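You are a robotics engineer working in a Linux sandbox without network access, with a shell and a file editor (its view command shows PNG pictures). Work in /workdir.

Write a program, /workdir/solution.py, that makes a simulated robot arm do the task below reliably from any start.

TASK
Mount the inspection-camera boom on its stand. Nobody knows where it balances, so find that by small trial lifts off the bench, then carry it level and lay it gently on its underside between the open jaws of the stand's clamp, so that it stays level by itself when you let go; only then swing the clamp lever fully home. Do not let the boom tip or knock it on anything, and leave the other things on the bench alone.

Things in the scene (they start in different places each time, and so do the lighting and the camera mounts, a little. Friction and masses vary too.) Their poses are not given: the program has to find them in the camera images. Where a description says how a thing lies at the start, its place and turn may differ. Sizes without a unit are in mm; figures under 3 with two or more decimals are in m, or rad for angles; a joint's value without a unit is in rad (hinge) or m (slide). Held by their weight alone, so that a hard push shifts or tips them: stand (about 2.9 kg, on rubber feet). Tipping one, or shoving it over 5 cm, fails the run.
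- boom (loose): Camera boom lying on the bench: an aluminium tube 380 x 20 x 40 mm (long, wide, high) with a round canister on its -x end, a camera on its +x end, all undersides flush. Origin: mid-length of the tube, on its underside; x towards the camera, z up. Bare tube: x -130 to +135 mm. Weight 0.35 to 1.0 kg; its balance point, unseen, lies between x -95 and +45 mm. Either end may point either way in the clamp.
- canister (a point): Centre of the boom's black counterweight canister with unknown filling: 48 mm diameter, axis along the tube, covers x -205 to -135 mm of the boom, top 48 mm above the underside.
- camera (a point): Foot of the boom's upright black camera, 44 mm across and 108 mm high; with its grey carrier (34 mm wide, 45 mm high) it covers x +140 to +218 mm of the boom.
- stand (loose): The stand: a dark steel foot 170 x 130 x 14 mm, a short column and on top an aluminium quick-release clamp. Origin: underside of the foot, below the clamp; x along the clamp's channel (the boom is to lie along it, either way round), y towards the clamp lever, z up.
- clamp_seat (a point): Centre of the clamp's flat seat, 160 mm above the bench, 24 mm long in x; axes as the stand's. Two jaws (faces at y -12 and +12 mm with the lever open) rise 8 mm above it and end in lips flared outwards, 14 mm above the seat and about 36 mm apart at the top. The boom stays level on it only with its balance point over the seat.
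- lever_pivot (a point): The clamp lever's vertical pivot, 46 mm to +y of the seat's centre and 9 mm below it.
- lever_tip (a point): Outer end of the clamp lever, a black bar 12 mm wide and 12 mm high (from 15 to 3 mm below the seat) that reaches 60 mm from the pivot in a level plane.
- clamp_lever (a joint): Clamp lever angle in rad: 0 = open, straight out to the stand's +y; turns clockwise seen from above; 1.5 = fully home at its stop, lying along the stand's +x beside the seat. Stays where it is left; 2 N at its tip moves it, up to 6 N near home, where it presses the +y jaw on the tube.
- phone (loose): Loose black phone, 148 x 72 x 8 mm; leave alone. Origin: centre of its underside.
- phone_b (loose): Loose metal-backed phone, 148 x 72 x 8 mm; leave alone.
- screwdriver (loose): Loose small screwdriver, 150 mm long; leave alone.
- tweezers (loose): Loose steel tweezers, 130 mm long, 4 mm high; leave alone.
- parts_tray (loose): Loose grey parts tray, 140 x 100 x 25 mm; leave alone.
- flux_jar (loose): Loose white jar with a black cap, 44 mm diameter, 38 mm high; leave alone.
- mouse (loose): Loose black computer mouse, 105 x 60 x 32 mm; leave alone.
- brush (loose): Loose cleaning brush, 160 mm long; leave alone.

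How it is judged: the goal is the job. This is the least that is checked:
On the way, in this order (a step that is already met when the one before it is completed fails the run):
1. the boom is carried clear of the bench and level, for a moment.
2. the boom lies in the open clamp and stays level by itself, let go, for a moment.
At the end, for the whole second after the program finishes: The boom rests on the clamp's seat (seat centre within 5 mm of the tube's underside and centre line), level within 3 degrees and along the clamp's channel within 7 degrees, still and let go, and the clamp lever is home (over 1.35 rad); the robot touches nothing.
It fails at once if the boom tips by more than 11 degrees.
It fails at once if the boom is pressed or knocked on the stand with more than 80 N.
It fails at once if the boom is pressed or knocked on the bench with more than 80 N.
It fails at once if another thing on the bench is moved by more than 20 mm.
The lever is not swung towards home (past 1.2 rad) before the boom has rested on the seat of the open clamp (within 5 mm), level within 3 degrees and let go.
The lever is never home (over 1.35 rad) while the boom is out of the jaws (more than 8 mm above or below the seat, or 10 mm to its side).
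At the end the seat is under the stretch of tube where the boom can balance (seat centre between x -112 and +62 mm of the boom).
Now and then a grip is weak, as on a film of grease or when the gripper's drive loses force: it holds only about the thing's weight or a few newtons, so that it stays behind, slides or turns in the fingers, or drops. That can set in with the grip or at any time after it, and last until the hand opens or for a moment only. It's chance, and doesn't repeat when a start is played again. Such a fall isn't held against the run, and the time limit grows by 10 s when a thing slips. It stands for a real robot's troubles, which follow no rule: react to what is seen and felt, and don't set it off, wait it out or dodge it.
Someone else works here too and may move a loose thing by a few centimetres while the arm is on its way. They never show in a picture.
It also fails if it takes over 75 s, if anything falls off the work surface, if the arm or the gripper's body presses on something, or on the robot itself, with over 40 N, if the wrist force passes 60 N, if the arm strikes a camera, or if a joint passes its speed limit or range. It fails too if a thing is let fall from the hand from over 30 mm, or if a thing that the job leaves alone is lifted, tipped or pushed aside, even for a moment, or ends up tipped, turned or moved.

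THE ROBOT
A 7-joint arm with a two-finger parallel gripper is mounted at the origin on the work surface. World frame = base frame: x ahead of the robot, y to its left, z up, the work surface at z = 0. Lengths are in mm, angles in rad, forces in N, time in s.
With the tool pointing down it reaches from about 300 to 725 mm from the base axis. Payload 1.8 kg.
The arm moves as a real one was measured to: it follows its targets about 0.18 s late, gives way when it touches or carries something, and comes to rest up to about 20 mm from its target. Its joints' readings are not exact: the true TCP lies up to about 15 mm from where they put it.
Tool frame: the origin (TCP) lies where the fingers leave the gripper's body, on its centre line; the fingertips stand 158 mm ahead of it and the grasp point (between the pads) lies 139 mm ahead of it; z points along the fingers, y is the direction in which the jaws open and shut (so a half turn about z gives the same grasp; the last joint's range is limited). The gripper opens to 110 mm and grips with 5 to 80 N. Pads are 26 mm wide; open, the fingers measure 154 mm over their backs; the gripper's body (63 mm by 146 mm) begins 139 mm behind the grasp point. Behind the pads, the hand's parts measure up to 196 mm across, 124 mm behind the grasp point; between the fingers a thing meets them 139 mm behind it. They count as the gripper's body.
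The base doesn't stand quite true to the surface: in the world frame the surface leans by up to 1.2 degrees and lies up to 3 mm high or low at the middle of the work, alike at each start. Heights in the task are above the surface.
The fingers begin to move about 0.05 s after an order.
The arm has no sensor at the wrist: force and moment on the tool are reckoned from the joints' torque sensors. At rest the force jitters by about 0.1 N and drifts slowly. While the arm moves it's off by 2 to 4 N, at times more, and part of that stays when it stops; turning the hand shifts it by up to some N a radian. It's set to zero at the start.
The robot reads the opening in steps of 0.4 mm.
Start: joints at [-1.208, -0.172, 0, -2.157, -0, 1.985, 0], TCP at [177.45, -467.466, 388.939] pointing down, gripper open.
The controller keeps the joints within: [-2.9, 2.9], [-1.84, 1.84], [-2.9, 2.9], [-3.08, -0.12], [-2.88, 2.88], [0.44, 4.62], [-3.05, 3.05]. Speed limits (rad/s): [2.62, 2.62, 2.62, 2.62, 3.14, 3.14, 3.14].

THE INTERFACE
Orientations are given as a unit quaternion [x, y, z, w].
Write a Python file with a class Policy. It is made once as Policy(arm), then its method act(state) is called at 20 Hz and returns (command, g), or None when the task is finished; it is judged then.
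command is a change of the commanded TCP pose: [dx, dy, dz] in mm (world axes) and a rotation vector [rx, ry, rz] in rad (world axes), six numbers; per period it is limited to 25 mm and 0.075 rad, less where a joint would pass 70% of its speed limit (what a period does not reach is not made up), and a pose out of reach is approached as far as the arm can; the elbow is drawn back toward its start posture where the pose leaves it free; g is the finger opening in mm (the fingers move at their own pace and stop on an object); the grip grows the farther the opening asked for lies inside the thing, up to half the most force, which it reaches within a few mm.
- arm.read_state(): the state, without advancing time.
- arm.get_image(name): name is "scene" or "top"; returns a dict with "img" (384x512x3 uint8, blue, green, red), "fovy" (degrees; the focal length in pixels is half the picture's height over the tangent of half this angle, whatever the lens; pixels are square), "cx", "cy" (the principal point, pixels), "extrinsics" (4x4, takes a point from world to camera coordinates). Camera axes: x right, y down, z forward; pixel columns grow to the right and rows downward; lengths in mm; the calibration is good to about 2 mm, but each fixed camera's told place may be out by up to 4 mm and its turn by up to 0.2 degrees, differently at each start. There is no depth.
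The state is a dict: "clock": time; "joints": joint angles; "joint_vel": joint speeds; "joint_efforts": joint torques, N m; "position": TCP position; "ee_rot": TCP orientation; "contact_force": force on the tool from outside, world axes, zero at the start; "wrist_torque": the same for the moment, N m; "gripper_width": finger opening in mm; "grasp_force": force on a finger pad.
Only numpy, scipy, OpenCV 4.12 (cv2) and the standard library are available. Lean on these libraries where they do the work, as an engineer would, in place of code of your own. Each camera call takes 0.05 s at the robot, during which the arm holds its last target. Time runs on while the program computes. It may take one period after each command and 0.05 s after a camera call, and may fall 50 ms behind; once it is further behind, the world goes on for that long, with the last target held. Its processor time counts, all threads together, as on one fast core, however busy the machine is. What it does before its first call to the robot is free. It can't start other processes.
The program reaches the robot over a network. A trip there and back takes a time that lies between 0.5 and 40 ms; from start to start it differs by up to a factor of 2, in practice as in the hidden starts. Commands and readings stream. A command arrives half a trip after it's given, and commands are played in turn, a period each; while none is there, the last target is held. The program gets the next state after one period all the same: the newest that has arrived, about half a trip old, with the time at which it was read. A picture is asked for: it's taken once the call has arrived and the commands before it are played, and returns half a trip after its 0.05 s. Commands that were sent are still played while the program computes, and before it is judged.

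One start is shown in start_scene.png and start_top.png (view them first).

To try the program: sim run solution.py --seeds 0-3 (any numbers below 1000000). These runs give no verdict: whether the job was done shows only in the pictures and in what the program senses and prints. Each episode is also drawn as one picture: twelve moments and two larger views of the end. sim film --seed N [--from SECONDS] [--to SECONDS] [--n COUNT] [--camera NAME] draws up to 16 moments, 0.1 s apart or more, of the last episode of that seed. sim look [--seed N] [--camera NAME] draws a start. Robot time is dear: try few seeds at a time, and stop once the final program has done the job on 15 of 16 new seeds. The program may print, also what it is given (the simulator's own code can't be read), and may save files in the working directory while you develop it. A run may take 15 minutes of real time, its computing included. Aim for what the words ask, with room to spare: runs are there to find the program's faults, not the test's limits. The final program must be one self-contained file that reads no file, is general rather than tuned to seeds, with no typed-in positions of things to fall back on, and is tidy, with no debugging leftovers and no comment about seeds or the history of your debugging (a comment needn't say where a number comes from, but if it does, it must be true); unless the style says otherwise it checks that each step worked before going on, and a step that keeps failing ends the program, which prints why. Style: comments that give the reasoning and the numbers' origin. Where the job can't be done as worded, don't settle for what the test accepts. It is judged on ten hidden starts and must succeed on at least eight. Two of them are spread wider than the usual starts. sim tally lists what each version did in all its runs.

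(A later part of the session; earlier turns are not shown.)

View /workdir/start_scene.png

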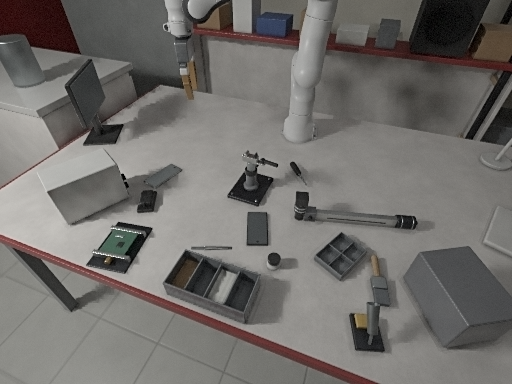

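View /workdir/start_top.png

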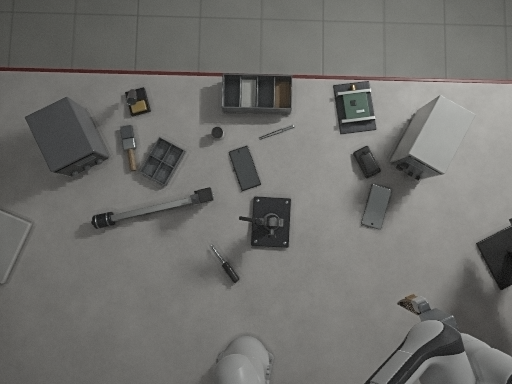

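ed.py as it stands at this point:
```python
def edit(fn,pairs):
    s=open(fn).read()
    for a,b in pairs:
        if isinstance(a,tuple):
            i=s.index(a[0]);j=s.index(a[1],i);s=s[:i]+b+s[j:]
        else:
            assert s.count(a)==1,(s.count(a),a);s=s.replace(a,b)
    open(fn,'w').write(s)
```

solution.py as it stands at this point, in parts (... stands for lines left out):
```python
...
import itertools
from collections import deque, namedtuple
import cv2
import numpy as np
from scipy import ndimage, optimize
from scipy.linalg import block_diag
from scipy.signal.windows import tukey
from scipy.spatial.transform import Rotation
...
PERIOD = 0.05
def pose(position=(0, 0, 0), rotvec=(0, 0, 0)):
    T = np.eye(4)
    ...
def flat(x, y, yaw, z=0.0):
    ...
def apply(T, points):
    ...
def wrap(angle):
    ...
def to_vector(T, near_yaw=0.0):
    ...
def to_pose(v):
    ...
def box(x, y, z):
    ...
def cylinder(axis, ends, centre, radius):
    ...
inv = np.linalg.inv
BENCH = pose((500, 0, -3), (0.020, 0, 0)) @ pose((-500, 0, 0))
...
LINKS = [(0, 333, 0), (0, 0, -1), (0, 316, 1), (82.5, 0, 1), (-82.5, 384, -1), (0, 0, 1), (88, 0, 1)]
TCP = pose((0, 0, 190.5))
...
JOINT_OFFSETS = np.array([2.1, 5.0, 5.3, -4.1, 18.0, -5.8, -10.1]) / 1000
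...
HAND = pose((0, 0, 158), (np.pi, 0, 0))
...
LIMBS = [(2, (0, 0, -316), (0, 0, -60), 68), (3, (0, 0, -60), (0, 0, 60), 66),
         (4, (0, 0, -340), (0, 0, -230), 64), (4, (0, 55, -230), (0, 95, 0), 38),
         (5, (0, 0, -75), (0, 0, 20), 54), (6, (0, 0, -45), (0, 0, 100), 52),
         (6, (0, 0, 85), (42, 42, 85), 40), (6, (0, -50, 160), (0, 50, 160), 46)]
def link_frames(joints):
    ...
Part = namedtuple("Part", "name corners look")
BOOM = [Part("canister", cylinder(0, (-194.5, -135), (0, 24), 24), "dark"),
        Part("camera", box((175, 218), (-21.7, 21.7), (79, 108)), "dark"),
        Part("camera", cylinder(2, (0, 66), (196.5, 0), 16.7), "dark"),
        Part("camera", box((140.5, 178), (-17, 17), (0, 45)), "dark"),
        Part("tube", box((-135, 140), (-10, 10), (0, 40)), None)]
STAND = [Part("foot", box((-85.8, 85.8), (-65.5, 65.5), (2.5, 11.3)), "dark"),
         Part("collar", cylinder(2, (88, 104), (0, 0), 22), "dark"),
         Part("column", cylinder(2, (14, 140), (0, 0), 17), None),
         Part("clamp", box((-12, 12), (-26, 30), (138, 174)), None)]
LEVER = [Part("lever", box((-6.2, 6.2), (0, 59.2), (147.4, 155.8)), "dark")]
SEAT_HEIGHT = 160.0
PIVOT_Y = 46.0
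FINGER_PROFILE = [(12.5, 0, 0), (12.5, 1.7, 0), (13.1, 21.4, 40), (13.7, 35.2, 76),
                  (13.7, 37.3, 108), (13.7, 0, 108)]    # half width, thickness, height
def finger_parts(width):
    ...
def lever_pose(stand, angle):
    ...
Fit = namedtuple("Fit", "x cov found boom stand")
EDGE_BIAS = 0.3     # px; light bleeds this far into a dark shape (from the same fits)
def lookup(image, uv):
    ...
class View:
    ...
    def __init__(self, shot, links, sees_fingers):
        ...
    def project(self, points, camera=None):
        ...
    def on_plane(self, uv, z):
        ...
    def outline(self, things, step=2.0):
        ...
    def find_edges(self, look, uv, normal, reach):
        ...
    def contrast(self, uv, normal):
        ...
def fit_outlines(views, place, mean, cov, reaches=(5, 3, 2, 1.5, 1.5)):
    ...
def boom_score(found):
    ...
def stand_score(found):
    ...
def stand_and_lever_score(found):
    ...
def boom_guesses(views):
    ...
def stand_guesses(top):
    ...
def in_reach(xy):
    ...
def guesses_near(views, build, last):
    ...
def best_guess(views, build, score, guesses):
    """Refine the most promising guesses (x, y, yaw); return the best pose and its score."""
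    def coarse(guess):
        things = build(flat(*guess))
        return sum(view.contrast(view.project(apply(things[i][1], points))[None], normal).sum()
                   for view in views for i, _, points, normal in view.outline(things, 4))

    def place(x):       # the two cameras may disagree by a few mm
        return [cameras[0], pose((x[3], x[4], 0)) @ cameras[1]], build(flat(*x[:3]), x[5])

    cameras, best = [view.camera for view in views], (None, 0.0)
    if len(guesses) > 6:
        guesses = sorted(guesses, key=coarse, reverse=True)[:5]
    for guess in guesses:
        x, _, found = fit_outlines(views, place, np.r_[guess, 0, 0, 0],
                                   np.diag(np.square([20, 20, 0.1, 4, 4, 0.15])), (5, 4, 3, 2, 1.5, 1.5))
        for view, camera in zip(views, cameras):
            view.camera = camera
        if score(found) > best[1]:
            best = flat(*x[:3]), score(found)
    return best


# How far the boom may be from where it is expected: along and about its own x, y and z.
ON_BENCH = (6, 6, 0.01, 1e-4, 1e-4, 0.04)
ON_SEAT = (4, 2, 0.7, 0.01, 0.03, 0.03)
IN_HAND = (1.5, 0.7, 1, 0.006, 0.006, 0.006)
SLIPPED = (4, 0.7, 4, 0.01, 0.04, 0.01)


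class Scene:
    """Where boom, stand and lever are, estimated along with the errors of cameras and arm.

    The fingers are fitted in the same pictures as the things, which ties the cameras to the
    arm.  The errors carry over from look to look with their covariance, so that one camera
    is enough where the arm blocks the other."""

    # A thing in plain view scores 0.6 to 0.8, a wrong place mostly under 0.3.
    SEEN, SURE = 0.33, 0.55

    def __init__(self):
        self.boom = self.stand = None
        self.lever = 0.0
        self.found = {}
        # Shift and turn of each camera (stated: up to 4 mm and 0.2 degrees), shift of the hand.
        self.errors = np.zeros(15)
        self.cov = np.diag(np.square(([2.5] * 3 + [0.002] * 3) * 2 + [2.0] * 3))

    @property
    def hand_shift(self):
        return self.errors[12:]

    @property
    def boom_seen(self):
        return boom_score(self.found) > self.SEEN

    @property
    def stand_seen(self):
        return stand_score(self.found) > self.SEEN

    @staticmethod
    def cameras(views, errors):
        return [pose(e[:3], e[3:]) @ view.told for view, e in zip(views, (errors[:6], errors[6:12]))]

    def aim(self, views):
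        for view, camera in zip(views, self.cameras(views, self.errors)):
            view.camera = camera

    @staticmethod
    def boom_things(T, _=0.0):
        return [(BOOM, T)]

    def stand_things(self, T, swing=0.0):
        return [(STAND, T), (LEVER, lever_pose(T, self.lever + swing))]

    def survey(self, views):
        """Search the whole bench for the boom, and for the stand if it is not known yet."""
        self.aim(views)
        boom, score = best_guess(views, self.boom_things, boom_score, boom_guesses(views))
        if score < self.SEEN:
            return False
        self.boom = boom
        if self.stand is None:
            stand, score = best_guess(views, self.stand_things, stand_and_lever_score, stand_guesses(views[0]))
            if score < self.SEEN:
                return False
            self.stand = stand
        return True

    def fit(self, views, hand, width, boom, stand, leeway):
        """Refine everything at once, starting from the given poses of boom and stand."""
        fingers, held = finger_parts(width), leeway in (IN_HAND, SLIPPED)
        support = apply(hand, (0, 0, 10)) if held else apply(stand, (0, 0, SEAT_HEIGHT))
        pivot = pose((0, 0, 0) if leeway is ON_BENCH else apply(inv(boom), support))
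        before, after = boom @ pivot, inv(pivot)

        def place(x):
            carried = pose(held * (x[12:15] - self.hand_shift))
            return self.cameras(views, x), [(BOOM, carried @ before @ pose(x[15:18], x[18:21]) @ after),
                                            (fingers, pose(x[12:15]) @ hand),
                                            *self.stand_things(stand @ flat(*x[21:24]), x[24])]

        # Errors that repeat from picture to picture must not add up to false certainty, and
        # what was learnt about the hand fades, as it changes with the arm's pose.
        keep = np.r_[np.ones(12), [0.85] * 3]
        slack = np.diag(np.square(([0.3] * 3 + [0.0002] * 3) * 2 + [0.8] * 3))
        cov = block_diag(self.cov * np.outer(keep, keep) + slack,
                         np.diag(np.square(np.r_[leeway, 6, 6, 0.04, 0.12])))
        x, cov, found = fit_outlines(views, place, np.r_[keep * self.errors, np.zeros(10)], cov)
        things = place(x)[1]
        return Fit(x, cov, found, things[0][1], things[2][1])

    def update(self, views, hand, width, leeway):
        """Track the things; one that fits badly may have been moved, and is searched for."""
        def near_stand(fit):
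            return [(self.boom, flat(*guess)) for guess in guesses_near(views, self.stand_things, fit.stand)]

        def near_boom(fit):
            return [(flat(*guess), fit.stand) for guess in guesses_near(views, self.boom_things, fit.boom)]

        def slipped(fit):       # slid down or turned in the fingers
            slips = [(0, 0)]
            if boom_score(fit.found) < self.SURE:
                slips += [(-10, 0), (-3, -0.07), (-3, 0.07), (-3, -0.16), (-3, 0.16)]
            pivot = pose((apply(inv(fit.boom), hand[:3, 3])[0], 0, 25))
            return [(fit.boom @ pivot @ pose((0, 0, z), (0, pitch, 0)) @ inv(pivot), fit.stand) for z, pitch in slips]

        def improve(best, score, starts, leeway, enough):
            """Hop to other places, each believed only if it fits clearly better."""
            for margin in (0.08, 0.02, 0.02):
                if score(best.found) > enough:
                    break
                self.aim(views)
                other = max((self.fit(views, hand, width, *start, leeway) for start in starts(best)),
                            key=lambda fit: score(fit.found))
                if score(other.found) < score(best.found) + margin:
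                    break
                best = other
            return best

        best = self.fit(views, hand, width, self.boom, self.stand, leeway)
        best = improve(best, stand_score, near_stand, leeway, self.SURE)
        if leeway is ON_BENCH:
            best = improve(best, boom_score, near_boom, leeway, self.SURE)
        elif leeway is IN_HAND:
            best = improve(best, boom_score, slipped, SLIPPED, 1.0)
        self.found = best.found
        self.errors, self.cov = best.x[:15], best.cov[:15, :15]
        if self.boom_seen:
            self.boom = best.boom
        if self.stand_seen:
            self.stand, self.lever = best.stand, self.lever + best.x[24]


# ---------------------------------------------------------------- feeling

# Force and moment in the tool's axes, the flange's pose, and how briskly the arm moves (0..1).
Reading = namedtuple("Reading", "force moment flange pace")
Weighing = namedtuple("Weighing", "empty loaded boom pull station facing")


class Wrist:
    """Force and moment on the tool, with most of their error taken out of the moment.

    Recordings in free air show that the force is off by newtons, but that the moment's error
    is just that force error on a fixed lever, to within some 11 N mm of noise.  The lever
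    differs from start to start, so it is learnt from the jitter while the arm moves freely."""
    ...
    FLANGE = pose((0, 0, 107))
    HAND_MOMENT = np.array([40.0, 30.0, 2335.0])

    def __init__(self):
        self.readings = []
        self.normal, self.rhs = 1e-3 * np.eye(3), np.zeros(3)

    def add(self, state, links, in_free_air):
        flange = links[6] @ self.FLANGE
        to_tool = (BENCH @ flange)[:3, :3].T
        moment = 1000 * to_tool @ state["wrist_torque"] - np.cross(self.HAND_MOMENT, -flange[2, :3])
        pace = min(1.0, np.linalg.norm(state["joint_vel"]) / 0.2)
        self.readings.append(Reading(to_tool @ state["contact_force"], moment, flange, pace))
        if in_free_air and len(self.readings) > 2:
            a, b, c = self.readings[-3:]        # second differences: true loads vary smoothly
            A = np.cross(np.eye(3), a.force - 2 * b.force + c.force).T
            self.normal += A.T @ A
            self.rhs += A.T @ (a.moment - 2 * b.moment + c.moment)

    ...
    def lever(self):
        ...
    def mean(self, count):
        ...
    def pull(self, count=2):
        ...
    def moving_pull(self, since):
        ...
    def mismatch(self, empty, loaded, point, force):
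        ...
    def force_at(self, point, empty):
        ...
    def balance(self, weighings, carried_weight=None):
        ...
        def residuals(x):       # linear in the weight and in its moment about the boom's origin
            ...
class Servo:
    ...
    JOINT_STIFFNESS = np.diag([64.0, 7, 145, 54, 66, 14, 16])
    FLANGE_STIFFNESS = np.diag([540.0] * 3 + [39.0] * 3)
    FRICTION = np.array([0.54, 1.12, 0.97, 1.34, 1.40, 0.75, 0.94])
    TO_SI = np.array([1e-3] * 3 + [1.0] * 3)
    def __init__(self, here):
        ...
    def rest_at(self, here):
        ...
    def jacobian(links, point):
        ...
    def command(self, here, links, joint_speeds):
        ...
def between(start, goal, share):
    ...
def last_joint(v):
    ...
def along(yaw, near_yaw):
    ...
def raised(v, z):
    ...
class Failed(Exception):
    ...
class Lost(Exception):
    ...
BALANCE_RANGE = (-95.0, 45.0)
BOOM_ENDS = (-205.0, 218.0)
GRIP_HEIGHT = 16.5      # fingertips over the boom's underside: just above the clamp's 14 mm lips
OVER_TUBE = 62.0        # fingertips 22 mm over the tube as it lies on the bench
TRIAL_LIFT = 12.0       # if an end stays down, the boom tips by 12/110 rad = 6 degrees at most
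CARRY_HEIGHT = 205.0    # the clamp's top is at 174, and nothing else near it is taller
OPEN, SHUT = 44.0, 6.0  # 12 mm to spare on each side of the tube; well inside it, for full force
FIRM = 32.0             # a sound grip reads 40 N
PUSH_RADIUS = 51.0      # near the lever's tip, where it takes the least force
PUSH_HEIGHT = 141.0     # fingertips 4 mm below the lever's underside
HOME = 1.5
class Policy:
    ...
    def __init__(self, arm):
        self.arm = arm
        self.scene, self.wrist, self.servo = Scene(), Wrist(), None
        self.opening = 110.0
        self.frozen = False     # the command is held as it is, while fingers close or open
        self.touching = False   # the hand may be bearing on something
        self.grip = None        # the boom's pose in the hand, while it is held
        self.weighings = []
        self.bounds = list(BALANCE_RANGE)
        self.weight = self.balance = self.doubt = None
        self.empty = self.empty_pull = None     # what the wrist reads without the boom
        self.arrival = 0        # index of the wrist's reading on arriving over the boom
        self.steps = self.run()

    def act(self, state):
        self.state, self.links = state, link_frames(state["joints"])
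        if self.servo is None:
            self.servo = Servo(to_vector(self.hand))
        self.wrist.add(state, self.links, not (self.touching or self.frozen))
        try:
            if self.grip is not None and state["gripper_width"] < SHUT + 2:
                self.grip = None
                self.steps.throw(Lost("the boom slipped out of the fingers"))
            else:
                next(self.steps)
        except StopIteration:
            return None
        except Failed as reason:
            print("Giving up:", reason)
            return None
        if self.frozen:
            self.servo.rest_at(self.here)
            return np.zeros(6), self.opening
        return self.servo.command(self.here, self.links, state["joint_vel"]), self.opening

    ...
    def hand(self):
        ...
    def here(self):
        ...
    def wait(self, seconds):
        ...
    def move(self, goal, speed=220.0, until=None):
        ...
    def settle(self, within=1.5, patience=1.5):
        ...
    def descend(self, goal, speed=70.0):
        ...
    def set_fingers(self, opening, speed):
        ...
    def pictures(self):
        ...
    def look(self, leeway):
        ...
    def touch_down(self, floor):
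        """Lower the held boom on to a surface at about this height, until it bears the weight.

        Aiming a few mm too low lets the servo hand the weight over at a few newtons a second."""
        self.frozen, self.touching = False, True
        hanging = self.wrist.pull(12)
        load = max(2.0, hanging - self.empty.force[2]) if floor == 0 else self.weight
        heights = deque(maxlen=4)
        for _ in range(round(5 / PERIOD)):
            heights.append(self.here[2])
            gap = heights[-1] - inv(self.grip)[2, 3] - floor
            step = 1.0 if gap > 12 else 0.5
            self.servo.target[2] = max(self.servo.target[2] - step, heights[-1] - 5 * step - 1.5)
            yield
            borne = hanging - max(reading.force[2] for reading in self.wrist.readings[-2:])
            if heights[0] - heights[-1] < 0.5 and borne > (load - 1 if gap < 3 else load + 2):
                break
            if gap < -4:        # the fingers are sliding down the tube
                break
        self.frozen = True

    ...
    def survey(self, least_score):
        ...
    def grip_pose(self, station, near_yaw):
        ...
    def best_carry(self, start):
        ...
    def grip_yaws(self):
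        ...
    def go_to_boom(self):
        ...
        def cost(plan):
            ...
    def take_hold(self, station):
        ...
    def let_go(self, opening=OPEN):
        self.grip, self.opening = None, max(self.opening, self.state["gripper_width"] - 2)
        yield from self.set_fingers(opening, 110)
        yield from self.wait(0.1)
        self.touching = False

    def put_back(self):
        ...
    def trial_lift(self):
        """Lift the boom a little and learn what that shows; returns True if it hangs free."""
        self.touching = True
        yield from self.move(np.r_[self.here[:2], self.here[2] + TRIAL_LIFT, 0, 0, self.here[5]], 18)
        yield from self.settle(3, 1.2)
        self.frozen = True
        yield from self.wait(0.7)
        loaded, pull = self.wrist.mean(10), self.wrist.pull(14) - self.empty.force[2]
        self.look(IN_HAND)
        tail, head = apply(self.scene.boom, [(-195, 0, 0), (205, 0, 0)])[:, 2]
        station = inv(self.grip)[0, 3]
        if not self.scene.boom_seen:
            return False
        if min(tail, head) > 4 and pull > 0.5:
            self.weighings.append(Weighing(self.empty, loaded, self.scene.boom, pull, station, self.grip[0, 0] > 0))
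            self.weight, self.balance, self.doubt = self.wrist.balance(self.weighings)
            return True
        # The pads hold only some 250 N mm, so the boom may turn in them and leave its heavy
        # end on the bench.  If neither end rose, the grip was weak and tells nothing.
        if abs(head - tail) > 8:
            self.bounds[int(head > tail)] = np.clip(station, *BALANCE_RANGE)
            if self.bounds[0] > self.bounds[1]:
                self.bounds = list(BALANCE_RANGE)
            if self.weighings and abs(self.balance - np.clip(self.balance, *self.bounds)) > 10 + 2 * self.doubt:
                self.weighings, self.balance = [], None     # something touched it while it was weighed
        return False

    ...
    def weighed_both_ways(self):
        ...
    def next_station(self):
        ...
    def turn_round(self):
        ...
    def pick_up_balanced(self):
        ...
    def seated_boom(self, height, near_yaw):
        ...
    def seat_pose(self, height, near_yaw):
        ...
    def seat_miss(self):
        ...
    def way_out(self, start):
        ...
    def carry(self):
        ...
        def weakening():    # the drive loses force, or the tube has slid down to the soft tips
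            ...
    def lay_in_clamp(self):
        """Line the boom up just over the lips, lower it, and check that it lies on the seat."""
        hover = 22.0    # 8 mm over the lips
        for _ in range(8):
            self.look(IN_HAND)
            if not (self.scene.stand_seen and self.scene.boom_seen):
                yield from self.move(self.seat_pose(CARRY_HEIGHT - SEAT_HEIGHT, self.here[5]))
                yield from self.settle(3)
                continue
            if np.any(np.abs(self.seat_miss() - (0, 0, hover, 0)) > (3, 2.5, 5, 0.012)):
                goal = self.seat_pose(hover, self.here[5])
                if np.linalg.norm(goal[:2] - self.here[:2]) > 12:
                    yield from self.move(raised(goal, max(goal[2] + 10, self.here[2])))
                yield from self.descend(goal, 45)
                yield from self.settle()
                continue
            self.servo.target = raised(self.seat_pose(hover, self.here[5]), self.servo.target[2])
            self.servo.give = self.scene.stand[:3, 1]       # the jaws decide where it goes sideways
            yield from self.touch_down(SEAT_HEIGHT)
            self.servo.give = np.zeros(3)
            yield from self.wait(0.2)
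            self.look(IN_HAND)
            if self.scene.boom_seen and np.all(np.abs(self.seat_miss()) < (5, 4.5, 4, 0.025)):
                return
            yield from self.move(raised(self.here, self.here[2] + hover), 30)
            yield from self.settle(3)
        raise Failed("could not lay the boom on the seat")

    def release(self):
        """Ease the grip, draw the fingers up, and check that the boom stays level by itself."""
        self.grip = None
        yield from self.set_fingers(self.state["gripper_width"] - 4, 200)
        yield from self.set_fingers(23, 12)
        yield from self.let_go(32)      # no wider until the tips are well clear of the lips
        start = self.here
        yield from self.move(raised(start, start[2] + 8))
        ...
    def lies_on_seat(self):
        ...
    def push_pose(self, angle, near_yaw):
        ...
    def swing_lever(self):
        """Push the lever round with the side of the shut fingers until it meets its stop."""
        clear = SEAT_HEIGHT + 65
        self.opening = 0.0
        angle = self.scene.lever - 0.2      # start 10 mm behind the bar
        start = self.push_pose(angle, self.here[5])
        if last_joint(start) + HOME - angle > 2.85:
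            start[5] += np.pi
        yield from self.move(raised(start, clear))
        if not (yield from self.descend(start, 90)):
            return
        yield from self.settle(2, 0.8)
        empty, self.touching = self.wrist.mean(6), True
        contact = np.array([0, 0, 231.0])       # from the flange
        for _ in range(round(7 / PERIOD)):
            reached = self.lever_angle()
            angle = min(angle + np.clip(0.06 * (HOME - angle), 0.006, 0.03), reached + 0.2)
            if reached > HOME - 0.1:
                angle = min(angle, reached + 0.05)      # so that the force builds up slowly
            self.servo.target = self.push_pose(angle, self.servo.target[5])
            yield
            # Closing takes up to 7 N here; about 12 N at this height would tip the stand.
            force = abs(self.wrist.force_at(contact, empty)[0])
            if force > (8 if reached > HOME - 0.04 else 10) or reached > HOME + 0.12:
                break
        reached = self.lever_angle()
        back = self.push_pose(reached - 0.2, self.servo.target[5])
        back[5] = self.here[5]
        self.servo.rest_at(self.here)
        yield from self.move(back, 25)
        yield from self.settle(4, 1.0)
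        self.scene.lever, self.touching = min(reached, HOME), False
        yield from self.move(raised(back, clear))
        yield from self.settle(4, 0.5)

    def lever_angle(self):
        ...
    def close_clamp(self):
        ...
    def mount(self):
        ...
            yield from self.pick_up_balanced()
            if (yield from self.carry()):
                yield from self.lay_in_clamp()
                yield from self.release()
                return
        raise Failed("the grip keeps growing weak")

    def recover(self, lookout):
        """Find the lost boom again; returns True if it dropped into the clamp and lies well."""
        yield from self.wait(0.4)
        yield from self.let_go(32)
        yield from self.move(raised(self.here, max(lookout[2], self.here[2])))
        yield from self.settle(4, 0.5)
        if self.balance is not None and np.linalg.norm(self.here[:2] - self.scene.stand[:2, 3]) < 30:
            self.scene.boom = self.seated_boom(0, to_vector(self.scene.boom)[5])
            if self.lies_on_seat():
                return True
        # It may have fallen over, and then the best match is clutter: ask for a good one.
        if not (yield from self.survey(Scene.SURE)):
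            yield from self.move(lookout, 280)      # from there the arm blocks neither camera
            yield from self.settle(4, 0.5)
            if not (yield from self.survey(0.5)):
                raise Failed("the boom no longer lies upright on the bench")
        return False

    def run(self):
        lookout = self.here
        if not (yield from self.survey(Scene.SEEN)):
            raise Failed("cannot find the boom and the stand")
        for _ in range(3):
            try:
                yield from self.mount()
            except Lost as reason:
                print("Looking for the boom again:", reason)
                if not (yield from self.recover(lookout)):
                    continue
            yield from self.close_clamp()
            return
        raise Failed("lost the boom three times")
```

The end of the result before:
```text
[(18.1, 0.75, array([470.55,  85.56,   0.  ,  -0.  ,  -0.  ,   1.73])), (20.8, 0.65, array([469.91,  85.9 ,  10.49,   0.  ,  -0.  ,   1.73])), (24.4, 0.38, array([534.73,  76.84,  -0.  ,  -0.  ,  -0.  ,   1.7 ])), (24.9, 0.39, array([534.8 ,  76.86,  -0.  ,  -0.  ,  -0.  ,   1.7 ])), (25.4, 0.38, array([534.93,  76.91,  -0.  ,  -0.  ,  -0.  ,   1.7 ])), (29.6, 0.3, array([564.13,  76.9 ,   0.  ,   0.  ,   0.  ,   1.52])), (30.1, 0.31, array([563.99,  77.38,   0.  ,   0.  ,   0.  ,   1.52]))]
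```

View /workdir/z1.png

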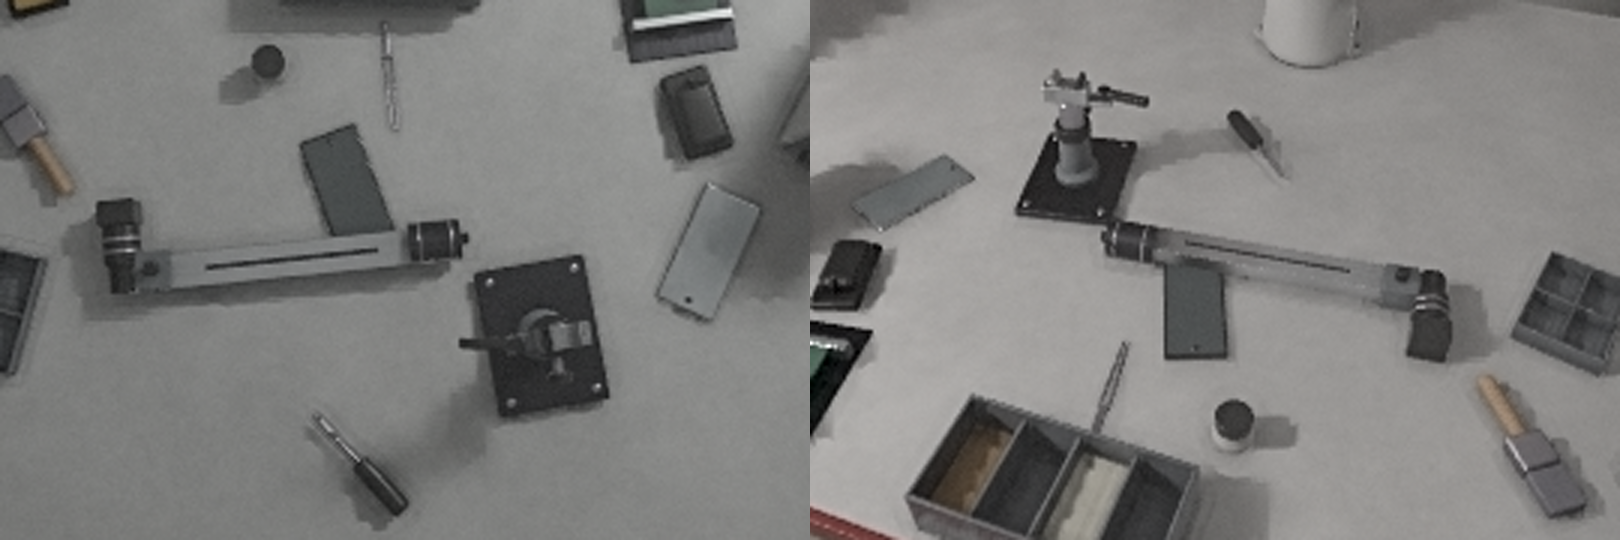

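```bash
cd /workdir; python3 - <<'E'
from ed import edit
import re
edit('part2.py',[
(('''        if in_free_air and len''','''    @property
    def lever'''),'''        if unloaded and len(self.readings) > 1:
            before, now = self.readings[-2:]
            A = np.cross(np.eye(3), now.force - before.force).T
            self.normal += pace ** 2 * A.T @ A
            self.rhs += pace ** 2 * A.T @ (now.moment - before.moment)

'''),
("def add(self, state, links, in_free_air)","def add(self, state, links, unloaded)"),
("while the arm moves freely.","while the empty hand moves."),
("not (self.touching or self.frozen))","self.grip is None and not self.frozen and self.opening >= OPEN)"),
("        self.touching = False   # the hand may be bearing on something\n",""),
("self.frozen, self.touching = False, True","self.frozen = False"),
("        yield from self.wait(0.1)\n        self.touching = False\n","        yield from self.wait(0.1)\n"),
("        self.touching = True\n",""),
("        self.touching = False\n",""),
("empty, self.touching = self.wrist.mean(6), True","empty = self.wrist.mean(6)"),
("        self.scene.lever, self.touching = min(reached, HOME), False\n","        if force > 5:       # else the fingers missed the lever\n            self.scene.lever = min(reached, HOME)\n"),
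("        yield from self.move(raised(start, clear))","        yield from self.move(raised(start, max(clear, self.here[2])))"),
(('''        yield from self.wait(0.4)
        yield from self.let_go(32)''','''    def run(self):'''),'''        self.servo.give = np.zeros(3)
        over_seat = self.weighings and np.linalg.norm(self.here[:2] - self.scene.stand[:2, 3]) < 30
        yield from self.wait(0.4)
        yield from self.let_go(max(32, self.opening))
        for place in (self.here, lookout):      # from the lookout the arm blocks neither camera
            yield from self.move(raised(place, 290), 280)       # over a mounted boom's camera (268)
            yield from self.settle(4, 0.5)
            if over_seat:
                self.scene.boom = self.seated_boom(0, heading)
                if self.lies_on_seat():
                    return True
            # It may have fallen over, and then the best match is clutter: ask for a good one.
            if (yield from self.survey(0.5)):
                return False
        raise Failed("the boom no longer lies upright on the bench")

'''),
("    def recover(self, lookout):","    def recover(self, lookout, heading):"),
('''                if not (yield from self.recover(lookout)):''','''                if not (yield from self.recover(lookout, to_vector(self.scene.boom)[5])):'''),
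('''            yield from self.close_clamp()
''','''            yield from self.close_clamp()
            along_seat, _, _, slope = self.seat_miss()
            print(f"Mounted: {self.weight:.1f} N, balancing at x = {self.balance:.0f} mm, {along_seat:+.1f} mm from "
                  f"the seat's centre, {np.degrees(slope):+.1f} degrees off level, lever at {self.scene.lever:.2f} rad.")
'''),
('''            if self.grip is not None and state["gripper_width"] < SHUT + 2:
                self.grip = None
''','''            if self.grip is not None and state["gripper_width"] < SHUT + 2:
                self.scene.boom, self.grip = self.hand @ self.grip, None
'''),
])
E
cat part1.py part2.py > solution.py; cat part2.py
```

```text

# ---------------------------------------------------------------- feeling

# Force and moment in the tool's axes, the flange's pose, and how briskly the arm moves (0..1).
Reading = namedtuple("Reading", "force moment flange pace")
Weighing = namedtuple("Weighing", "empty loaded boom pull station facing")


class Wrist:
    """Force and moment on the tool, with most of their error taken out of the moment.

    Recordings in free air show that the force is off by newtons, but that the moment's error
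    is just that force error on a fixed lever, to within some 11 N mm of noise.  The lever
    differs from start to start, so it is learnt from the jitter while the empty hand moves."""

    # The moment is reckoned about the flange, and still holds that of the hand's own weight
    # (N mm per unit of "down"); both from the same recordings.
    FLANGE = pose((0, 0, 107))
    HAND_MOMENT = np.array([40.0, 30.0, 2335.0])

    def __init__(self):
        self.readings = []
        self.normal, self.rhs = 1e-3 * np.eye(3), np.zeros(3)

    def add(self, state, links, unloaded):
        flange = links[6] @ self.FLANGE
        to_tool = (BENCH @ flange)[:3, :3].T
        moment = 1000 * to_tool @ state["wrist_torque"] - np.cross(self.HAND_MOMENT, -flange[2, :3])
        pace = min(1.0, np.linalg.norm(state["joint_vel"]) / 0.2)
        self.readings.append(Reading(to_tool @ state["contact_force"], moment, flange, pace))
        if unloaded and len(self.readings) > 1:
            before, now = self.readings[-2:]
            A = np.cross(np.eye(3), now.force - before.force).T
            self.normal += pace ** 2 * A.T @ A
            self.rhs += pace ** 2 * A.T @ (now.moment - before.moment)

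    @property
    def lever(self):
        return np.linalg.solve(self.normal, self.rhs)

    def mean(self, count):
        return Reading(*(np.mean(column, axis=0) for column in zip(*self.readings[-count:])))

    def pull(self, count=2):
        """The raw force along the fingers: positive when something hangs from them."""
        return self.mean(count).force[2]

    def moving_pull(self, since):
        """The mean pull since that reading.  The force's error (about 0.8 N) keeps changing
        while the arm moves and so averages out, all but a drag against the motion (0.37 N in
        recordings of the empty hand)."""
        force, _, flange, pace = map(np.array, zip(*self.readings[since:]))
        drag = 0.37 * np.tanh(np.gradient(flange[:, 2, 3]) / PERIOD / 30)
        return np.average(force[:, 2] - drag, weights=pace)

    def mismatch(self, empty, loaded, point, force):
        """The moment not explained by `force` at `point` (tool axes, from the flange)."""
        return (loaded.moment - empty.moment - np.cross(point, force)
                - np.cross(self.lever, loaded.force - empty.force - force))

    def force_at(self, point, empty):
        """The force at a known point, from the moment where it can tell and else the raw force."""
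        now = self.mean(2)
        raw = now.force - empty.force
        A = np.vstack([np.cross(point - self.lever, np.eye(3)).T / 12, np.eye(3) / 3])
        b = np.r_[self.mismatch(empty, now, point, raw) / 12, np.zeros(3)]
        return raw + np.linalg.lstsq(A, b, rcond=None)[0]

    def balance(self, weighings, carried_weight=None):
        """Weight, balance point (the boom's x) and that point's standard error.

        A weighing gives the weight's moment about the end of the error's lever, which may be
        200 mm from the fingers, so 5% of doubt about the weight is 10 mm about the point.
        With the hand turned round that offset changes sign, and the doubt cancels."""
        def residuals(x):       # linear in the weight and in its moment about the boom's origin
            weight, moment = x
            rows = [] if carried_weight is None else [(carried_weight - weight) / 0.3]
            for w in weighings:
                to_tool = inv(w.loaded.flange)
                origin, down = apply(to_tool @ w.boom, (0, 0, 28)), -to_tool[:3, 2]
                miss = (self.mismatch(w.empty, w.loaded, origin, weight * down)
                        - moment * np.cross((to_tool @ w.boom)[:3, 0], down))
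                # Noise left after averaging, and the weight on the doubt about where the boom
                # hangs: 2 mm sideways, 1 mm along.
                rows += [*(miss / np.hypot(6, max(w.pull, 4) * np.array([2.0, 1.0, 0]))), (w.pull - weight) / 1.1]
            return rows

        fit = optimize.least_squares(residuals, (6.0, 0.0))
        weight, moment = fit.x
        slope = np.array([-moment / weight, 1]) / weight
        return weight, moment / weight, np.sqrt(slope @ inv(fit.jac.T @ fit.jac) @ slope)


# ---------------------------------------------------------------- moving

class Servo:
    """Makes the fingertips follow `target` (see to_vector) to about a millimetre.

    The arm is a soft spring behind joints with dry friction, so a plain integrator hunts.
    Instead each joint is given the torque to overcome its friction, as the offset of the
    command that makes the spring deliver it.  Stiffness and friction (SI units) were fitted
    to recordings of the arm, and the gains were tuned on that fitted model."""

    JOINT_STIFFNESS = np.diag([64.0, 7, 145, 54, 66, 14, 16])
    FLANGE_STIFFNESS = np.diag([540.0] * 3 + [39.0] * 3)
    FRICTION = np.array([0.54, 1.12, 0.97, 1.34, 1.40, 0.75, 0.94])
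    TO_SI = np.array([1e-3] * 3 + [1.0] * 3)

    def __init__(self, here):
        self.sent = here.copy()
        self.give = np.zeros(3)     # a direction in which the hand is left to give way
        self.rest_at(here)

    def rest_at(self, here):
        """Take the present pose as the target without changing the command."""
        self.target, self.expected = here.copy(), here.copy()
        self.recent = deque([here.copy()] * 3, maxlen=3)
        self.trim = self.sent - here

    @staticmethod
    def jacobian(links, point):
        axes, origins = np.array(links)[:, :3, 2], np.array(links)[:, :3, 3]
        return np.c_[np.cross(axes, point - origins) / 1000, axes].T

    def command(self, here, links, joint_speeds):
        self.expected += 0.5 * (self.recent[0] - self.expected)     # the arm's own lag
        velocity = (self.target - self.recent[-1]) / PERIOD
        self.recent.append(self.target.copy())
        error = self.expected - here
        error[:3] -= self.give * (self.give @ error[:3])

        tips, flange = self.jacobian(links, here[:3]), self.jacobian(links, (links[6] @ Wrist.FLANGE)[:3, 3])
        to_joints = np.linalg.pinv(tips) * self.TO_SI
        stiffness = self.JOINT_STIFFNESS + flange.T @ self.FLANGE_STIFFNESS @ flange
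        unstick = tips @ inv(stiffness) * self.FRICTION / self.TO_SI[:, None]
        stuck = 1 / (1 + (joint_speeds / 0.005) ** 2)
        behind = unstick @ (stuck * np.tanh(to_joints @ error / 0.0024))
        self.trim += 0.15 * error + 0.07 * behind
        wanted = (self.target + self.trim + 0.5 * error + 0.27 * behind
                  + 1.2 * unstick @ np.tanh(to_joints @ velocity / 0.09))

        # Stay inside the limits per period, as what is cut off there is not made up.
        step = wanted - self.sent
        step /= max(1, np.linalg.norm(step[:3]) / 22, np.linalg.norm(step[3:]) / 0.073)
        before, after = (BENCH @ to_pose(v) @ inv(HAND) for v in (self.sent, self.sent + step))
        self.sent = self.sent + step
        turn = Rotation.from_matrix(after[:3, :3] @ before[:3, :3].T).as_rotvec()
        return np.r_[after[:3, 3] - before[:3, 3], turn]


def between(start, goal, share):
    """A pose on the way from start to goal, going round the robot's base, not past it."""
    v = start + share * (goal - start)
    a, b = complex(*start[:2]), complex(*goal[:2])
    place = a * (b / a) ** share
    v[:2] = place.real, place.imag
    return v


def last_joint(v):
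    """With the hand pointing down, the last joint makes up the yaw the base does not give."""
    return np.arctan2(v[1], v[0]) - v[5]


def along(yaw, near_yaw):
    """This yaw or the opposite one, whichever is nearer."""
    return near_yaw + wrap(2 * (yaw - near_yaw)) / 2


def raised(v, z):
    return np.r_[v[:2], z, v[3:]]


# ---------------------------------------------------------------- the job

class Failed(Exception):
    """A step went wrong for good."""


class Lost(Exception):
    """The boom is not where it should be, and has to be found and picked up afresh."""


BALANCE_RANGE = (-95.0, 45.0)
BOOM_ENDS = (-205.0, 218.0)
GRIP_HEIGHT = 16.5      # fingertips over the boom's underside: just above the clamp's 14 mm lips
OVER_TUBE = 62.0        # fingertips 22 mm over the tube as it lies on the bench
TRIAL_LIFT = 12.0       # if an end stays down, the boom tips by 12/110 rad = 6 degrees at most
CARRY_HEIGHT = 205.0    # the clamp's top is at 174, and nothing else near it is taller
OPEN, SHUT = 44.0, 6.0  # 12 mm to spare on each side of the tube; well inside it, for full force
FIRM = 32.0             # a sound grip reads 40 N
PUSH_RADIUS = 51.0      # near the lever's tip, where it takes the least force
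PUSH_HEIGHT = 141.0     # fingertips 4 mm below the lever's underside
HOME = 1.5


class Policy:
    """Each step of the job is a generator that yields once per control period."""

    def __init__(self, arm):
        self.arm = arm
        self.scene, self.wrist, self.servo = Scene(), Wrist(), None
        self.opening = 110.0
        self.frozen = False     # the command is held as it is, while fingers close or open
        self.grip = None        # the boom's pose in the hand, while it is held
        self.weighings = []
        self.bounds = list(BALANCE_RANGE)
        self.weight = self.balance = self.doubt = None
        self.empty = self.empty_pull = None     # what the wrist reads without the boom
        self.arrival = 0        # index of the wrist's reading on arriving over the boom
        self.steps = self.run()

    def act(self, state):
        self.state, self.links = state, link_frames(state["joints"])
        if self.servo is None:
            self.servo = Servo(to_vector(self.hand))
        self.wrist.add(state, self.links, self.grip is None and not self.frozen and self.opening >= OPEN)
        try:
            if self.grip is not None and state["gripper_width"] < SHUT + 2:
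                self.scene.boom, self.grip = self.hand @ self.grip, None
                self.steps.throw(Lost("the boom slipped out of the fingers"))
            else:
                next(self.steps)
        except StopIteration:
            return None
        except Failed as reason:
            print("Giving up:", reason)
            return None
        if self.frozen:
            self.servo.rest_at(self.here)
            return np.zeros(6), self.opening
        return self.servo.command(self.here, self.links, state["joint_vel"]), self.opening

    @property
    def hand(self):
        return pose(self.scene.hand_shift) @ self.links[6] @ TCP @ HAND

    @property
    def here(self):
        return to_vector(self.hand, self.servo.target[5])

    # ------------------------------------------------------------ small actions

    def wait(self, seconds):
        for _ in range(round(seconds / PERIOD)):
            yield

    def move(self, goal, speed=220.0, until=None):
        """Go smoothly to goal at this mean speed; returns True if `until` stopped it early."""
        start, self.frozen = self.servo.target.copy(), False
        distance = np.linalg.norm(goal[:3] - start[:3])
        seconds = max(0.2, distance / speed, 0.11 * np.sqrt(distance), np.linalg.norm(goal[3:] - start[3:]) / 0.85)
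        count = round(seconds / PERIOD)
        for i in range(1, count + 1):
            self.servo.target = between(start, goal, (1 - np.cos(np.pi * i / count)) / 2)
            yield
            if until and until():
                self.servo.rest_at(self.here)
                return True
        return False

    def settle(self, within=1.5, patience=1.5):
        """Wait until the hand is still and near its target (1 mm counts as 0.005 rad)."""
        for i in range(round(patience / PERIOD)):
            yield
            miss = np.abs((self.here - self.servo.target) * (1, 1, 1, 200, 200, 200)).max()
            if i >= 4 and miss < within and np.abs(self.state["joint_vel"][[1, 3, 5]]).max() < 0.02:
                return

    def descend(self, goal, speed=70.0):
        """Go down to goal, backing off if anything is met; returns True if it got there."""
        start, free = self.servo.target.copy(), self.wrist.pull(6)
        if (yield from self.move(goal, speed, lambda: self.wrist.pull() < free - 7)):
            yield from self.move(start)
            return False
        return True

    def set_fingers(self, opening, speed):
        """Work the fingers gently, with the arm's command held."""
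        self.frozen = True
        while self.opening != opening:
            gap = opening - self.opening
            self.opening = opening if abs(gap) <= speed * PERIOD else self.opening + np.sign(gap) * speed * PERIOD
            yield

    def pictures(self):
        return [View(self.arm.get_image(name), self.links, name == "scene") for name in ("top", "scene")]

    def look(self, leeway):
        if leeway is IN_HAND:
            self.scene.boom = self.hand @ self.grip
        self.scene.update(self.pictures(), self.links[6] @ TCP @ HAND, self.state["gripper_width"], leeway)
        if leeway is IN_HAND:
            if not self.scene.boom_seen:
                self.scene.boom = self.hand @ self.grip
            self.grip = inv(self.hand) @ self.scene.boom

    def touch_down(self, floor):
        """Lower the held boom on to a surface at about this height, until it bears the weight.

        Aiming a few mm too low lets the servo hand the weight over at a few newtons a second."""
        self.frozen = False
        hanging = self.wrist.pull(12)
        load = max(2.0, hanging - self.empty.force[2]) if floor == 0 else self.weight
        heights = deque(maxlen=4)
        for _ in range(round(5 / PERIOD)):
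            heights.append(self.here[2])
            gap = heights[-1] - inv(self.grip)[2, 3] - floor
            step = 1.0 if gap > 12 else 0.5
            self.servo.target[2] = max(self.servo.target[2] - step, heights[-1] - 5 * step - 1.5)
            yield
            borne = hanging - max(reading.force[2] for reading in self.wrist.readings[-2:])
            if heights[0] - heights[-1] < 0.5 and borne > (load - 1 if gap < 3 else load + 2):
                break
            if gap < -4:        # the fingers are sliding down the tube
                break
        self.frozen = True

    # ------------------------------------------------------------ finding and gripping the boom

    def survey(self, least_score):
        for _ in range(3):
            if self.scene.survey(self.pictures()):
                self.look(ON_BENCH)
                if boom_score(self.scene.found) > least_score and self.scene.stand_seen:
< truncated lines 326-411 >
...set_fingers(opening, 110)
        yield from self.wait(0.1)

    def put_back(self):
        yield from self.touch_down(0)
        x, y, *_, yaw = to_vector(self.hand @ self.grip)
        self.scene.boom = flat(x, y, yaw)
        yield from self.let_go()

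    # ------------------------------------------------------------ finding the balance point

    def trial_lift(self):
        """Lift the boom a little and learn what that shows; returns True if it hangs free."""
        yield from self.move(np.r_[self.here[:2], self.here[2] + TRIAL_LIFT, 0, 0, self.here[5]], 18)
        yield from self.settle(3, 1.2)
        self.frozen = True
        yield from self.wait(0.7)
        loaded, pull = self.wrist.mean(10), self.wrist.pull(14) - self.empty.force[2]
        self.look(IN_HAND)
        tail, head = apply(self.scene.boom, [(-195, 0, 0), (205, 0, 0)])[:, 2]
        station = inv(self.grip)[0, 3]
        if not self.scene.boom_seen:
            return False
        if min(tail, head) > 4 and pull > 0.5:
            self.weighings.append(Weighing(self.empty, loaded, self.scene.boom, pull, station, self.grip[0, 0] > 0))
            self.weight, self.balance, self.doubt = self.wrist.balance(self.weighings)
            return True
        # The pads hold only some 250 N mm, so the boom may turn in them and leave its heavy
        # end on the bench.  If neither end rose, the grip was weak and tells nothing.
        if abs(head - tail) > 8:
            self.bounds[int(head > tail)] = np.clip(station, *BALANCE_RANGE)
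            if self.bounds[0] > self.bounds[1]:
                self.bounds = list(BALANCE_RANGE)
            if self.weighings and abs(self.balance - np.clip(self.balance, *self.bounds)) > 10 + 2 * self.doubt:
                self.weighings, self.balance = [], None     # something touched it while it was weighed
        return False

    @property
    def weighed_both_ways(self):
        return len({w.facing for w in self.weighings}) == 2

    def next_station(self):
        """Where to grip next (the boom's x)."""
        if self.weighings:
            # On a doubtful estimate, keep near a place where it is known to hang free.
            last, trust = self.weighings[-1].station, 1 / (1 + (self.doubt / 15) ** 2)
            return np.clip(last + trust * (self.balance - last), -108, 80)      # bare tube for the pads
        # The boom turns only if gripped 20 mm or more off, which narrows the search.
        low, high = self.bounds
        low, high = low + 20 * (low > BALANCE_RANGE[0]), high - 20 * (high < BALANCE_RANGE[1])
        return np.clip((low + high) / 2, *self.bounds)

    def turn_round(self):
        """Rise off the tube and turn the hand by half a turn, at an even 1.4 rad/s."""
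        yield from self.move(raised(self.servo.target, OVER_TUBE))
        start = self.servo.target
        yaw = max(self.grip_yaws(), key=lambda other: abs(other - start[5]))
        goal = raised(self.grip_pose(self.next_station(), yaw), OVER_TUBE)
        pace = tukey(56, 0.36)
        for share in np.cumsum(pace) / pace.sum():
            self.servo.target = between(start, goal, share)
            yield
        yield from self.settle(3, 0.6)
        self.look(ON_BENCH)

    def pick_up_balanced(self):
        """Trial lifts until the boom hangs free and level with its balance point in the pads."""
        for _ in range(8):
            yield from self.take_hold(self.next_station())
            free = yield from self.trial_lift()
            # Turning round, one more lift and the mounting take 36 of the 75 s.
            late = self.state["clock"] > 38
            weigh_reversed = free and not (self.weighed_both_ways or late) and len(self.grip_yaws()) == 2
            if free and not weigh_reversed:
                station, _, height = inv(self.grip)[:3, 3]
                # 10 mm off, even the heaviest boom needs under half of what the pads hold.
                balanced = abs(station - self.balance) < (16 if self.state["clock"] > 43 else 10)
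                sound = abs(self.grip[2, 0]) < 0.025 and abs(height - GRIP_HEIGHT) < 5
                if balanced and sound and self.state["grasp_force"] > FIRM:
                    return
            yield from self.put_back()
            if weigh_reversed:
                yield from self.turn_round()
        raise Failed("the trial lifts did not find the balance point")

    # ------------------------------------------------------------ mounting

    def seated_boom(self, height, near_yaw):
        """The boom level along the channel, its balance point this far over the seat."""
        x, y, *_, yaw = to_vector(self.scene.stand)
        return flat(x, y, along(yaw, near_yaw), SEAT_HEIGHT + height) @ pose((-self.balance, 0, 0))

    def seat_pose(self, height, near_yaw):
        """The hand's pose for seated_boom, whatever way the boom sits in the fingers."""
        boom = self.seated_boom(height, near_yaw + to_vector(self.grip)[5])
        return to_vector(boom @ inv(self.grip), near_yaw)

    def seat_miss(self):
        """Where the balance point is from the seat's centre (stand's axes), and the boom's slope."""
        boom = inv(self.scene.stand) @ self.scene.boom
        return np.r_[apply(boom, (self.balance, 0, 0)) - (0, 0, SEAT_HEIGHT), np.arcsin(boom[2, 0])]

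    def way_out(self, start):
        """Waypoints that take the boom out from under the lever, if that overhangs it."""
        lever = apply(lever_pose(self.scene.stand, self.scene.lever), np.linspace((0, -60, 0), (0, 60, 0), 13))
        away = np.r_[start[:2] - self.scene.stand[:2, 3], 0]
        for distance in range(0, 100, 5):
            shift = distance * away / np.linalg.norm(away)
            x, y, _ = apply(inv(self.scene.boom), lever - shift).T
            # 24 mm is half the canister; 26 leaves 20 mm beside the lever's bar.
            if np.hypot(x - np.clip(x, *BOOM_ENDS), y - np.clip(y, -24, 24)).min() > 26:
                break
        if distance == 0:
            return []
        # Above the clutter (38 mm) if the camera's top (108) need not pass under the lever (145).
        low = raised(start, GRIP_HEIGHT + (29 if x.mean() > 0 else 55))
        return [low, low + np.r_[shift, 0, 0, 0]]

    def carry(self):
        """Raise the boom and take it over the stand; returns False if it had to be put back."""
        start, width = np.r_[self.here[:3], 0, 0, self.here[5]], self.state["gripper_width"]
        yaw = self.best_carry(start)[1]

        def weakening():    # the drive loses force, or the tube has slid down to the soft tips
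            return self.state["grasp_force"] < FIRM or self.state["gripper_width"] < width - 1

        way = [raised(start, start[2] + 12)] + self.way_out(start)
        way.append(raised(way[-1], CARRY_HEIGHT + GRIP_HEIGHT))
        for n in range(1, len(way)):
            since = len(self.wrist.readings)
            if (yield from self.move(way[n], 130, weakening)):
                for point in way[n - 1::-1]:        # back to its place, which is known to be clear
                    yield from self.move(point, 200)
                yield from self.settle(4, 0.4)
                self.look(IN_HAND)
                yield from self.put_back()
                return False
        yield from self.wait(0.2)
        weight = self.wrist.moving_pull(since) - self.empty_pull
        self.weight, self.balance, self.doubt = self.wrist.balance(self.weighings, weight)
        yield from self.move(self.seat_pose(CARRY_HEIGHT - SEAT_HEIGHT, yaw), 180)
        yield from self.settle(4, 0.6)
        return True

    def lay_in_clamp(self):
        """Line the boom up just over the lips, lower it, and check that it lies on the seat."""
        hover = 22.0    # 8 mm over the lips
        for _ in range(8):
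            self.look(IN_HAND)
            if not (self.scene.stand_seen and self.scene.boom_seen):
                yield from self.move(self.seat_pose(CARRY_HEIGHT - SEAT_HEIGHT, self.here[5]))
                yield from self.settle(3)
                continue
            if np.any(np.abs(self.seat_miss() - (0, 0, hover, 0)) > (3, 2.5, 5, 0.012)):
                goal = self.seat_pose(hover, self.here[5])
                if np.linalg.norm(goal[:2] - self.here[:2]) > 12:
                    yield from self.move(raised(goal, max(goal[2] + 10, self.here[2])))
                yield from self.descend(goal, 45)
                yield from self.settle()
                continue
            self.servo.target = raised(self.seat_pose(hover, self.here[5]), self.servo.target[2])
            self.servo.give = self.scene.stand[:3, 1]       # the jaws decide where it goes sideways
            yield from self.touch_down(SEAT_HEIGHT)
            self.servo.give = np.zeros(3)
            yield from self.wait(0.2)
            self.look(IN_HAND)
            if self.scene.boom_seen and np.all(np.abs(self.seat_miss()) < (5, 4.5, 4, 0.025)):
                return
            yield from self.move(raised(self.here, self.here[2] + hover), 30)
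            yield from self.settle(3)
        raise Failed("could not lay the boom on the seat")

    def release(self):
        """Ease the grip, draw the fingers up, and check that the boom stays level by itself."""
        self.grip = None
        yield from self.set_fingers(self.state["gripper_width"] - 4, 200)
        yield from self.set_fingers(23, 12)
        yield from self.let_go(32)      # no wider until the tips are well clear of the lips
        start = self.here
        yield from self.move(raised(start, start[2] + 8))
        self.opening = OPEN + 10
        yield from self.move(raised(start, SEAT_HEIGHT + 65))
        yield from self.settle(4, 0.5)
        if not self.lies_on_seat():
            raise Lost("the boom did not stay level on the seat")

    def lies_on_seat(self):
        self.look(ON_SEAT)
        return self.scene.boom_seen and np.all(np.abs(self.seat_miss()) < (14, 6, 5, 0.05))

    def push_pose(self, angle, near_yaw):
        """The shut fingers with their flat side on the lever (6 mm half bar, 12.6 half finger)."""
        T = lever_pose(self.scene.stand, angle) @ pose((-18.6, PUSH_RADIUS, PUSH_HEIGHT))
        v = to_vector(T)
        return np.r_[v[:5], along(v[5], near_yaw)]

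    def swing_lever(self):
        """Push the lever round with the side of the shut fingers until it meets its stop."""
        clear = SEAT_HEIGHT + 65
        self.opening = 0.0
        angle = self.scene.lever - 0.2      # start 10 mm behind the bar
        start = self.push_pose(angle, self.here[5])
        if last_joint(start) + HOME - angle > 2.85:
            start[5] += np.pi
        yield from self.move(raised(start, max(clear, self.here[2])))
        if not (yield from self.descend(start, 90)):
            return
        yield from self.settle(2, 0.8)
        empty = self.wrist.mean(6)
        contact = np.array([0, 0, 231.0])       # from the flange
        for _ in range(round(7 / PERIOD)):
            reached = self.lever_angle()
            angle = min(angle + np.clip(0.06 * (HOME - angle), 0.006, 0.03), reached + 0.2)
            if reached > HOME - 0.1:
                angle = min(angle, reached + 0.05)      # so that the force builds up slowly
            self.servo.target = self.push_pose(angle, self.servo.target[5])
            yield
            # Closing takes up to 7 N here; about 12 N at this height would tip the stand.
            force = abs(self.wrist.force_at(contact, empty)[0])
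            if force > (8 if reached > HOME - 0.04 else 10) or reached > HOME + 0.12:
                break
        reached = self.lever_angle()
        back = self.push_pose(reached - 0.2, self.servo.target[5])
        back[5] = self.here[5]
        self.servo.rest_at(self.here)
        yield from self.move(back, 25)
        yield from self.settle(4, 1.0)
        if force > 5:       # else the fingers missed the lever
            self.scene.lever = min(reached, HOME)
        yield from self.move(raised(back, clear))
        yield from self.settle(4, 0.5)

    def lever_angle(self):
        """The lever's angle if it is touching the pushing side of the fingers."""
        x, y, _ = apply(inv(lever_pose(self.scene.stand, 0)), self.here[:3])
        return np.arctan2(x, y) + np.arcsin(min(1, 18.6 / np.hypot(x, y)))

    def close_clamp(self):
        for _ in range(3):
            yield from self.swing_lever()
            if not self.lies_on_seat():
                raise Failed("the boom has left the seat")
            if self.scene.lever > HOME - 0.07:
                return
        raise Failed("the lever does not go home")

    # ------------------------------------------------------------ the whole job

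    def mount(self):
        yield from self.go_to_boom()
        for _ in range(3):
            yield from self.pick_up_balanced()
            if (yield from self.carry()):
                yield from self.lay_in_clamp()
                yield from self.release()
                return
        raise Failed("the grip keeps growing weak")

    def recover(self, lookout, heading):
        """Find the lost boom again; returns True if it dropped into the clamp and lies well."""
        self.servo.give = np.zeros(3)
        over_seat = self.weighings and np.linalg.norm(self.here[:2] - self.scene.stand[:2, 3]) < 30
        yield from self.wait(0.4)
        yield from self.let_go(max(32, self.opening))
        for place in (self.here, lookout):      # from the lookout the arm blocks neither camera
            yield from self.move(raised(place, 290), 280)       # over a mounted boom's camera (268)
            yield from self.settle(4, 0.5)
            if over_seat:
                self.scene.boom = self.seated_boom(0, heading)
                if self.lies_on_seat():
                    return True
            # It may have fallen over, and then the best match is clutter: ask for a good one.
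            if (yield from self.survey(0.5)):
                return False
        raise Failed("the boom no longer lies upright on the bench")

    def run(self):
        lookout = self.here
        if not (yield from self.survey(Scene.SEEN)):
            raise Failed("cannot find the boom and the stand")
        for _ in range(3):
            try:
                yield from self.mount()
            except Lost as reason:
                print("Looking for the boom again:", reason)
                if not (yield from self.recover(lookout, to_vector(self.scene.boom)[5])):
                    continue
            yield from self.close_clamp()
            along_seat, _, _, slope = self.seat_miss()
            print(f"Mounted: {self.weight:.1f} N, balancing at x = {self.balance:.0f} mm, {along_seat:+.1f} mm from "
                  f"the seat's centre, {np.degrees(slope):+.1f} degrees off level, lever at {self.scene.lever:.2f} rad.")
            return
        raise Failed("lost the boom three times")
```

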